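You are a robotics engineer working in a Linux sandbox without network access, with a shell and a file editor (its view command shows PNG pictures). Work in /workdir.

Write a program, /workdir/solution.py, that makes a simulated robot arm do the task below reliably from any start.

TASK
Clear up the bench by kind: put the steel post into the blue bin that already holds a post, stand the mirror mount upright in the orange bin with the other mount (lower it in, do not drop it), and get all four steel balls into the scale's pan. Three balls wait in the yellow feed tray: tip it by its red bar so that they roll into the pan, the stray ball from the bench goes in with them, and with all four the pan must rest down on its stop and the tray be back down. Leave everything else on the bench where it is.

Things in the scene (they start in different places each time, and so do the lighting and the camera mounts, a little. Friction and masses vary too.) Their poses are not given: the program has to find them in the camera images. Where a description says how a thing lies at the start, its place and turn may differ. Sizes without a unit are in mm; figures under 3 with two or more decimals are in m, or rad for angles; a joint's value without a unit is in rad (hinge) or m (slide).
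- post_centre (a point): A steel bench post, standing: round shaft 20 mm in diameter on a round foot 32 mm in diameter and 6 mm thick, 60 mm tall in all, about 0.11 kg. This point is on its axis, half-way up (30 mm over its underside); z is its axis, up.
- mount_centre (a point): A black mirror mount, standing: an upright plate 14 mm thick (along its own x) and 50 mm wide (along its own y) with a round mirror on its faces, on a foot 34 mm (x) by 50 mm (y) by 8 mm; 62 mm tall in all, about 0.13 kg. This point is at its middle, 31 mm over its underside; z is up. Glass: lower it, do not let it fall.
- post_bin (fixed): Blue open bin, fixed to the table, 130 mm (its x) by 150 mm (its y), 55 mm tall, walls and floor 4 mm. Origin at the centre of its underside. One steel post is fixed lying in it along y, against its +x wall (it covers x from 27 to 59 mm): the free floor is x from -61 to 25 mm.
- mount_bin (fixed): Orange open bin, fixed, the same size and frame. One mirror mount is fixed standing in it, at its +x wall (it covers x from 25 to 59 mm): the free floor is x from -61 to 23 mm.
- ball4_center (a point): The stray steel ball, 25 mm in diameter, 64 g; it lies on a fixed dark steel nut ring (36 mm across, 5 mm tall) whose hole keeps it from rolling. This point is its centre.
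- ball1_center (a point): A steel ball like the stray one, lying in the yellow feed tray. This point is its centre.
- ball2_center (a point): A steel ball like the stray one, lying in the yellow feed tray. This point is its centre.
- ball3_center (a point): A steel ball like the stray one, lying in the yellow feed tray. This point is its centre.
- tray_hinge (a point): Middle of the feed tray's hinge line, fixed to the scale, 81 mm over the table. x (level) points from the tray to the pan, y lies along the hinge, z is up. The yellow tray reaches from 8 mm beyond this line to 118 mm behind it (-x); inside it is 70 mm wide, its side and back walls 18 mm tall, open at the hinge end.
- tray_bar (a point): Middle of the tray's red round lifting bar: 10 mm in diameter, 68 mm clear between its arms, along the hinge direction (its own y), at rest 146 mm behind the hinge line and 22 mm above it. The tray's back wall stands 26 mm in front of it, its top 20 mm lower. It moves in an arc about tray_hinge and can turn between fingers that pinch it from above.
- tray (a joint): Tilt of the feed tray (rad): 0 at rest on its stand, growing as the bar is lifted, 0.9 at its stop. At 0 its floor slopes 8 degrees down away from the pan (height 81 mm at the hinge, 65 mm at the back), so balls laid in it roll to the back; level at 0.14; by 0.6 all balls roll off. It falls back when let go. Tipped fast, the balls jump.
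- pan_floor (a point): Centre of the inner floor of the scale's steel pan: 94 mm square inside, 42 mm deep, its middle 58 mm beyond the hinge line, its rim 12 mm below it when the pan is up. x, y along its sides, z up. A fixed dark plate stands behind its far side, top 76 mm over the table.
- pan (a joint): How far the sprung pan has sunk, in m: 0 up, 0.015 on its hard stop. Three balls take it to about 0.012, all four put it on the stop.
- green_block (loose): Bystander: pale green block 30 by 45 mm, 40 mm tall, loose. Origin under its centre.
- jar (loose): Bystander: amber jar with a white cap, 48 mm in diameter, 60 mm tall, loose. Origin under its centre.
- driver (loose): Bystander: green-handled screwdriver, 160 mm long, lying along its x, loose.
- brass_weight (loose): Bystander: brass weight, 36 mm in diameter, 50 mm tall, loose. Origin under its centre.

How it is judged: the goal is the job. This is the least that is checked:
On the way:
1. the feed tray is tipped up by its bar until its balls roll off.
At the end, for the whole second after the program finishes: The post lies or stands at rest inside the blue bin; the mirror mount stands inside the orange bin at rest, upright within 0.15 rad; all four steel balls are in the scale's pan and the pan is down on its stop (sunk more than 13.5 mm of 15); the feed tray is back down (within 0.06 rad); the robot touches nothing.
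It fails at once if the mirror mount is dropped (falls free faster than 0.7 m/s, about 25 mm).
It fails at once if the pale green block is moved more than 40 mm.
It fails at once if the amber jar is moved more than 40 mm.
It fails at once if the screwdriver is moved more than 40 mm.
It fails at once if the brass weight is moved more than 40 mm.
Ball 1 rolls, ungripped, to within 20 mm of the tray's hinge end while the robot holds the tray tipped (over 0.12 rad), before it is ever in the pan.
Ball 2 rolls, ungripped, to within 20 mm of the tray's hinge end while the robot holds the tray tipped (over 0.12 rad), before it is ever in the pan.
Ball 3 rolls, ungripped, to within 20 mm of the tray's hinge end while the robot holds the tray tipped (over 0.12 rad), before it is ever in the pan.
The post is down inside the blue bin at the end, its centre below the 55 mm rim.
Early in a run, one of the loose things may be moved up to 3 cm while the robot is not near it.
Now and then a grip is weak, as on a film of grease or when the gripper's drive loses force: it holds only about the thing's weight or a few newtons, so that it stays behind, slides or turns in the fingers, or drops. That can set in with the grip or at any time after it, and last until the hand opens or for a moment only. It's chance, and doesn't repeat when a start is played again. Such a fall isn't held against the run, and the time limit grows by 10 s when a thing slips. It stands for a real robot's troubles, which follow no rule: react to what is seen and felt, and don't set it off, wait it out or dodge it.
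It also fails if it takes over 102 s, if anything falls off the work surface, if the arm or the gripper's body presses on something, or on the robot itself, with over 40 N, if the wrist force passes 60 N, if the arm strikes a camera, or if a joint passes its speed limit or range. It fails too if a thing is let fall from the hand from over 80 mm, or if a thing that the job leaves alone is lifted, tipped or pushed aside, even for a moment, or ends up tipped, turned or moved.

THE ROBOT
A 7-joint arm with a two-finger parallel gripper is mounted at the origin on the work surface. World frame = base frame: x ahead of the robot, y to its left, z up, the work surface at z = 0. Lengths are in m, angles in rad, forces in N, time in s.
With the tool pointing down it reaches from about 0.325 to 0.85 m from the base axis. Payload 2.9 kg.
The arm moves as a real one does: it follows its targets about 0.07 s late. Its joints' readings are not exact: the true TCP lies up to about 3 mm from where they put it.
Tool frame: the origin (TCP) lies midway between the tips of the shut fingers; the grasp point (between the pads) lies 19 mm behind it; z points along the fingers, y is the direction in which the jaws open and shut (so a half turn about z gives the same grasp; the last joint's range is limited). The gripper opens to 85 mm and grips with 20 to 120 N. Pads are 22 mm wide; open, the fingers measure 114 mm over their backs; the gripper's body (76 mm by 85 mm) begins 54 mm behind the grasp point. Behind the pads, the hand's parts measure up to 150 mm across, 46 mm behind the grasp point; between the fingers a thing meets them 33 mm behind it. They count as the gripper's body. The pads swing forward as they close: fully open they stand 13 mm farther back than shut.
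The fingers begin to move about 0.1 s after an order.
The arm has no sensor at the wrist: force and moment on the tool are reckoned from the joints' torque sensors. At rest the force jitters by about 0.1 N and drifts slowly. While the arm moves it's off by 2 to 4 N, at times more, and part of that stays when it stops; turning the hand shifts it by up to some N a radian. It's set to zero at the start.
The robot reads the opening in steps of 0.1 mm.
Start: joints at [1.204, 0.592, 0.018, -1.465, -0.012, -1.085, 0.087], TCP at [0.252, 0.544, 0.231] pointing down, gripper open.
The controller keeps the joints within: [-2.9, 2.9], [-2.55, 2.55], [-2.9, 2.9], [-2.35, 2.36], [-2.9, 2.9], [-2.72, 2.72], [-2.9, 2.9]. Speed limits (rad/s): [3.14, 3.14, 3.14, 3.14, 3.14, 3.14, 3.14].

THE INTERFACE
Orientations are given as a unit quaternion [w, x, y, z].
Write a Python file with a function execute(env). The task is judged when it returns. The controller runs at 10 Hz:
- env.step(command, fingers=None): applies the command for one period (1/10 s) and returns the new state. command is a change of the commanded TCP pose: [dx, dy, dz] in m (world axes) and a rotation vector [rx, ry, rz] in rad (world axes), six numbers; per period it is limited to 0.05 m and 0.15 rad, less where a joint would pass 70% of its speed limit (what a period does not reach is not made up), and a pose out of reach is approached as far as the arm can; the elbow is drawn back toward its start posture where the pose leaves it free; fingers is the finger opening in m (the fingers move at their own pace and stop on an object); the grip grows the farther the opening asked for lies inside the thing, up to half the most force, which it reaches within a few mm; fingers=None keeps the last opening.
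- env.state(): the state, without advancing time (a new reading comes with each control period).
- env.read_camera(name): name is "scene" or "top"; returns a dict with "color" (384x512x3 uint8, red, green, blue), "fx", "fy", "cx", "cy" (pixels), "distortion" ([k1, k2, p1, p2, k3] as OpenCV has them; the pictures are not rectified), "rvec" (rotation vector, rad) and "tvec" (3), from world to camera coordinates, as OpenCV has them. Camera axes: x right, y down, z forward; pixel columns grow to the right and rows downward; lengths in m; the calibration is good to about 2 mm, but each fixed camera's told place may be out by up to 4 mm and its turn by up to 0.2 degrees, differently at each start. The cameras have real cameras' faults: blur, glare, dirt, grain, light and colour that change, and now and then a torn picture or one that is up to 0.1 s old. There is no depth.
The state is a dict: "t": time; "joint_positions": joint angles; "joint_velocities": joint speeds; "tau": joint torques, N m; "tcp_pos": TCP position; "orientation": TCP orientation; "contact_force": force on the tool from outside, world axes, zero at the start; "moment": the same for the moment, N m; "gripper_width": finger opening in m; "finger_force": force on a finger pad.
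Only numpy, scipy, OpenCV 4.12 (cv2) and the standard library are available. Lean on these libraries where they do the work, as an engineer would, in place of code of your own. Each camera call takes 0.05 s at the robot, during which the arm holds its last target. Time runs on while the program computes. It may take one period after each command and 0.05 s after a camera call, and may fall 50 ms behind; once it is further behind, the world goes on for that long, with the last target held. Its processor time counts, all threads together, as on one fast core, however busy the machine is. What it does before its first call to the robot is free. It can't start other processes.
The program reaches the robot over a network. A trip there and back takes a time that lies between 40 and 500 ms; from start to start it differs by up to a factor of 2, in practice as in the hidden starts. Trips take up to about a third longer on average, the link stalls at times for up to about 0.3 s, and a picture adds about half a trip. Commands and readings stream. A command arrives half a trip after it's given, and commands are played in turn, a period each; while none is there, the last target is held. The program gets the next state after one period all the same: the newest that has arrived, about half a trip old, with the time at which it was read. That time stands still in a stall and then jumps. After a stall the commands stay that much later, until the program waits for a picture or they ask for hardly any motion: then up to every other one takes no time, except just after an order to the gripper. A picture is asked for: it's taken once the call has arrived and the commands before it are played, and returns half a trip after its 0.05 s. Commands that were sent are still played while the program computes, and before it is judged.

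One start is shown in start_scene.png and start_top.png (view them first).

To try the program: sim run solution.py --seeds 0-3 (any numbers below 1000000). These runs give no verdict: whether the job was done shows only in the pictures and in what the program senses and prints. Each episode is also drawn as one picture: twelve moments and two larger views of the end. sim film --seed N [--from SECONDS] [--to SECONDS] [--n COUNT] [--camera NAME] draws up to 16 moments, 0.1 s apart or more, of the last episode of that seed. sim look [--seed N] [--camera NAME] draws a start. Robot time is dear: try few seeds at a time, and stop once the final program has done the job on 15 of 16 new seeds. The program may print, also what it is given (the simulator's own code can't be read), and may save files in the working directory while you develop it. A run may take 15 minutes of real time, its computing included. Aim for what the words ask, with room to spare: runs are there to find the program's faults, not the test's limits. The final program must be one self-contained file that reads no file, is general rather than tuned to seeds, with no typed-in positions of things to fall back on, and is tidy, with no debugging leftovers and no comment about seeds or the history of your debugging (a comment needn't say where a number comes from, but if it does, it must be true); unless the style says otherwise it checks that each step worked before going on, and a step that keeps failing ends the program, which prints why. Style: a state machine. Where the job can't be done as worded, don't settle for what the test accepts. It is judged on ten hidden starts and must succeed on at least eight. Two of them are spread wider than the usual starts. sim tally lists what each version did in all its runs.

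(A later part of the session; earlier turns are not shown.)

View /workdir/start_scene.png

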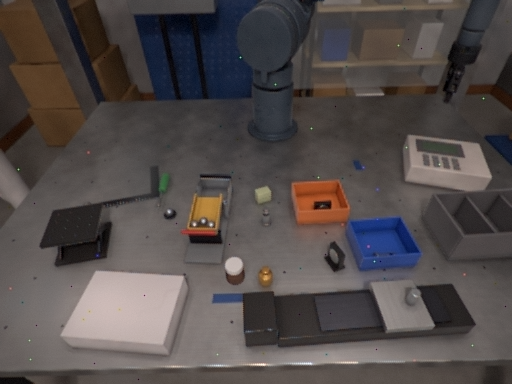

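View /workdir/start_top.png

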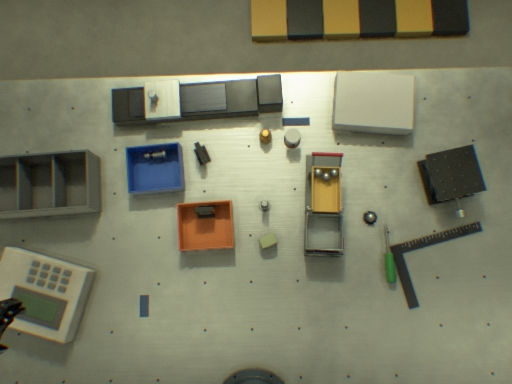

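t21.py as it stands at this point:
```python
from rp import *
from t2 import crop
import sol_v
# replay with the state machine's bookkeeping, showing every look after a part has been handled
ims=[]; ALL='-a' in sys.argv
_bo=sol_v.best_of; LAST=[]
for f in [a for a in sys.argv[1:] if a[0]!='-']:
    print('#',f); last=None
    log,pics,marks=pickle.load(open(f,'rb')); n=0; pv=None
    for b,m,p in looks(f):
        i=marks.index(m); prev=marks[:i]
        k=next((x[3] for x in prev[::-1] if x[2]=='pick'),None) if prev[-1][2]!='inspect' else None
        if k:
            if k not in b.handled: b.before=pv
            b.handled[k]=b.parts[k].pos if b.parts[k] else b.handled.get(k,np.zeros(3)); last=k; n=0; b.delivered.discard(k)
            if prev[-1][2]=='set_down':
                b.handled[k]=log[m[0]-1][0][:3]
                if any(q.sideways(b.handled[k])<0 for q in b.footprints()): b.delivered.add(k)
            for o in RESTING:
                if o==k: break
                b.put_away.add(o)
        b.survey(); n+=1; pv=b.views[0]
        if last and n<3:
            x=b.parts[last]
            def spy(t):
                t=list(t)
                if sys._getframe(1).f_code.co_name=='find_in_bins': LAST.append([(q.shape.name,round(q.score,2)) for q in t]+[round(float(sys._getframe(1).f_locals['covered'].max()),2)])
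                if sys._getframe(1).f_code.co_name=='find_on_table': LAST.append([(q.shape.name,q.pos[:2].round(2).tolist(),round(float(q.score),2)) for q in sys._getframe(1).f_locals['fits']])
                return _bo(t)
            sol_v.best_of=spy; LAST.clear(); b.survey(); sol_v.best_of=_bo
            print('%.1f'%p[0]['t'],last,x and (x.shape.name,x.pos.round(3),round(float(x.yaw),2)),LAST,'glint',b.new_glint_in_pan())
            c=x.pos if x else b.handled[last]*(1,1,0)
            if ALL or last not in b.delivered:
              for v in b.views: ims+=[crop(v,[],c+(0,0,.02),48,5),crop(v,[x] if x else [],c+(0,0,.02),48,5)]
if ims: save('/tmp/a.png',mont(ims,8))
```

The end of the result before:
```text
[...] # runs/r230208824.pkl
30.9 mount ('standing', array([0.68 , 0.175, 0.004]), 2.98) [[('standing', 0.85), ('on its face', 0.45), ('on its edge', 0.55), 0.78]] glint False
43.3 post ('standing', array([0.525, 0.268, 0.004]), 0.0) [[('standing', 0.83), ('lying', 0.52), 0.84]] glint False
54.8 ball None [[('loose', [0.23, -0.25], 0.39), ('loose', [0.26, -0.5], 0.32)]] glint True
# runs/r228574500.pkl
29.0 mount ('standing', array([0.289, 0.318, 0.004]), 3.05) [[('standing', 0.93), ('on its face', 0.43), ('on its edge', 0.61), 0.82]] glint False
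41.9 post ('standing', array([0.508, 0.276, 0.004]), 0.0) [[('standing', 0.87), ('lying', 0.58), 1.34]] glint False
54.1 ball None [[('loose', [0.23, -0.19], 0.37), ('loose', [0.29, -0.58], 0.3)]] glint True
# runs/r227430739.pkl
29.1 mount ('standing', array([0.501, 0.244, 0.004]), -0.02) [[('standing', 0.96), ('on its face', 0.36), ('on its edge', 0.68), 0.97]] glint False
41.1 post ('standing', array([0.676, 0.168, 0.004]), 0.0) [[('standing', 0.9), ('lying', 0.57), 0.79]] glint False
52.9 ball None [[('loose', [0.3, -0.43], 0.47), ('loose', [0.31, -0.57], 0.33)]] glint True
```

```bash
cd /workdir && cat > mkinj.sh <<'E'
# usage: mkinj.sh "('post','ball')" "(5,16)" "{'mount'}"
(cat devsol.py inj.py; echo "KINDS=$1; SPAN=$2"; cat <<F
Bench.tray_is_empty=lambda s:True
_ff=Job.find_fixtures
def _f(s):
    _ff(s); s.bench.put_away|=$3; return State.INSPECT
Job.find_fixtures=_f
F
) > injsol.py
E
sh mkinj.sh "('post','ball')" "(6,14)" "{'mount'}"; sim run injsol.py --seeds 10-12
```

```text
seed 10: ran (20.38 s, 3.87 s of it while the program computed)
  peaks (forces smoothed over 0.04 s; joint_speed as a share of its limit): {'wrist_N': 5.31, 'joint_speed': 0.38}
  printed:
    inject {'post': 8, 'ball': 13}
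      3.3 s  picking up the post, standing at [0.666 0.004 0.   ]
     11.8 s  CARRY: the post slipped out of the fingers
    giving up: there is no room to move the post, which is lying at [ 0.695 -0.032  0.   ]
    /workdir/runs/r995133507.pkl
seed 11: ran (56.11 s, 6.99 s of it while the program computed)
  peaks (forces smoothed over 0.04 s; joint_speed as a share of its limit): {'wrist_N': 14.4, 'joint_speed': 0.4}
  printed:
    inject {'post': 12, 'ball': 12}
      2.9 s  picking up the post, standing at [ 0.527 -0.153  0.   ]
     11.5 s  PICK: no grip on the post (0.0 N at 18.1 mm)
     14.4 s  picking up the post, standing at [ 0.531 -0.175  0.   ]
     22.4 s  CARRY: the post slipped out of the fingers
     27.1 s  picking up the post, lying at [ 0.485 -0.005  0.   ]
     40.2 s  the post is put away
     40.2 s  picking up the ball, on its ring at [ 0.417 -0.156  0.   ]
     48.0 s  CARRY: the ball slipped out of the fingers
    giving up: there is no room to move the ball, which is loose at [ 0.42  -0.203  0.   ]
    /workdir/runs/r38262782.pkl
seed 12: ran (102.22 s, 9.63 s of it while the program computed)
  peaks (forces smoothed over 0.04 s; joint_speed as a share of its limit): {'wrist_N': 18.64, 'joint_speed': 0.42}
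  printed:
    inject {'post': 8, 'ball': 11}
      2.9 s  picking up the post, standing at [ 0.446 -0.297  0.   ]
     11.5 s  poor grip on the post (0.3 N at 18.1 mm); gripping again
     14.4 s  poor grip on the post (0.2 N at 18.1 mm); gripping again
     14.9 s  PICK: no grip on the post (0.2 N at 18.1 mm)
     18.1 s  picking up the post, standing at [ 0.466 -0.297  0.   ]
     25.9 s  CARRY: the post slipped out of the fingers
     28.8 s  picking up the post, standing at [ 0.482 -0.248  0.   ]
     36.6 s  CARRY: the post slipped out of the fingers
     42.1 s  picking up the post, lying at [ 0.48  -0.251  0.   ]
     56.4 s  the post is put away
     56.4 s  picking up the ball, on its ring at [ 0.505 -0.041  0.   ]
     64.1 s  CARRY: the ball slipped out of the fingers
     67.0 s  picking up the ball, on its ring at [ 0.505 -0.041  0.   ]
     75.0 s  PICK: no grip on the ball (0.0 N at 22.2 mm)
     77.7 s  picking up the ball, on its ring at [ 0.505 -0.041  0.   ]
     85.8 s  PICK: no grip on the ball (0.0 N at 22.2 mm)
     88.5 s  picking up the ball, on its ring at [ 0.505 -0.041  0.   ]
     96.4 s  PICK: no grip on the ball (0.0 N at 22.2 mm)
    giving up: moving the ball failed 4 times (last mishap: no grip on the ball (0.0 N at 22.2 mm))
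    /workdir/runs/r78907609.pkl
seed 10 drawn, picture: /workdir/pics/film_81_10.png
seed 11 drawn, picture: /workdir/pics/film_81_11.png
seed 12 drawn, picture: /workdir/pics/film_81_12.png
3 run
```

```bash
cd /workdir && sed -i "s/            for o in RESTING:/            for o in RESTING:/" t21.py && sed -i 's/        b.survey(); n+=1; pv=b.views\[0\]/        b.survey(); n+=1; pv=b.views[0]\n        if b.before is None: b.before=pv/' t21.py && python t21.py runs/r995133507.pkl runs/r38262782.pkl runs/r78907609.pkl | cut -c1-420; sim film --seed 12 --from 62 --to 67 --n 12 --camera top
```

View /tmp/a.png

```text
# runs/r995133507.pkl
15.2 post ('lying', array([ 0.695, -0.032,  0.   ]), 5.1) [[('standing', [0.5, 0.14], 0.62), ('standing', [0.71, -0.05], 0.49), ('lying', [0.7, -0.03], 0.65), ('lying', [0.5, 0.14], 0.58)]] glint False
17.4 post ('lying', array([ 0.695, -0.032,  0.   ]), 5.1) [[('standing', [0.5, 0.14], 0.63), ('standing', [0.68, -0.01], 0.4), ('lying', [0.7, -0.03], 0.65), ('lying', [0.5, 0.14], 0.59)]] glint False
# runs/r38262782.pkl
14.7 post ('standing', array([ 0.531, -0.175,  0.   ]), 0.0) [[('standing', [0.53, -0.17], 0.84), ('lying', [0.53, -0.18], 0.4)]] glint False
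25.5 post ('lying', array([ 0.485, -0.006,  0.   ]), 2.3) [[('standing', [0.49, 0.01], 0.38), ('standing', [0.52, -0.17], 0.14), ('lying', [0.48, -0.01], 0.64), ('lying', [0.55, -0.15], 0.1)]] glint False
27.4 post ('lying', array([ 0.485, -0.005,  0.   ]), 2.3) [[('standing', [0.5, 0.01], 0.38), ('standing', [0.51, -0.17], 0.15), ('lying', [0.48, -0.01], 0.65), ('lying', [0.51, -0.16], 0.06)]] glint False
40.6 post ('lying', array([0.318, 0.256, 0.004]), 2.95) [[('standing', 0.45), ('lying', 0.77), 0.88]] glint False
51.7 ball ('loose', array([ 0.42 , -0.203,  0.   ]), 0.0) [[('loose', [0.42, -0.2], 0.54)]] glint False
53.4 ball ('loose', array([ 0.42 , -0.203,  0.   ]), 0.0) [[('loose', [0.42, -0.2], 0.55)]] glint False
# runs/r78907609.pkl
18.4 post ('standing', array([ 0.466, -0.297,  0.   ]), 0.0) [[('standing', [0.47, -0.3], 0.73), ('standing', [0.47, -0.3], 0.73), ('lying', [0.47, -0.28], 0.4), ('lying', [0.47, -0.28], 0.4)]] glint False
29.1 post ('standing', array([ 0.482, -0.248,  0.   ]), 0.0) [[('standing', [0.48, -0.25], 0.58), ('standing', [0.47, -0.27], 0.31), ('lying', [0.49, -0.25], 0.56), ('lying', [0.48, -0.28], 0.26)]] glint False
40.5 post ('lying', array([ 0.48 , -0.251,  0.   ]), 1.46) [[('standing', [0.48, -0.23], 0.48), ('standing', [0.48, -0.23], 0.46), ('lying', [0.48, -0.25], 0.6), ('lying', [0.48, -0.25], 0.6)]] glint False
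42.4 post ('lying', array([ 0.48 , -0.251,  0.   ]), 1.46) [[('standing', [0.48, -0.23], 0.48), ('standing', [0.48, -0.23], 0.46), ('lying', [0.48, -0.25], 0.6), ('lying', [0.48, -0.25], 0.6)]] glint False
56.8 post ('lying', array([0.652, 0.195, 0.004]), 3.02) [[('standing', 0.49), ('lying', 0.89), 0.97]] glint False
67.3 ball None [[('loose', [0.51, -0.08], 0.37)]] glint False
78.2 ball None [[('loose', [0.51, -0.08], 0.37)]] glint False
88.7 ball None [[('loose', [0.51, -0.08], 0.38)]] glint False
99.6 ball None [[('loose', [0.51, -0.08], 0.38)]] glint False
picture: /workdir/pics/part_1_12.png
```

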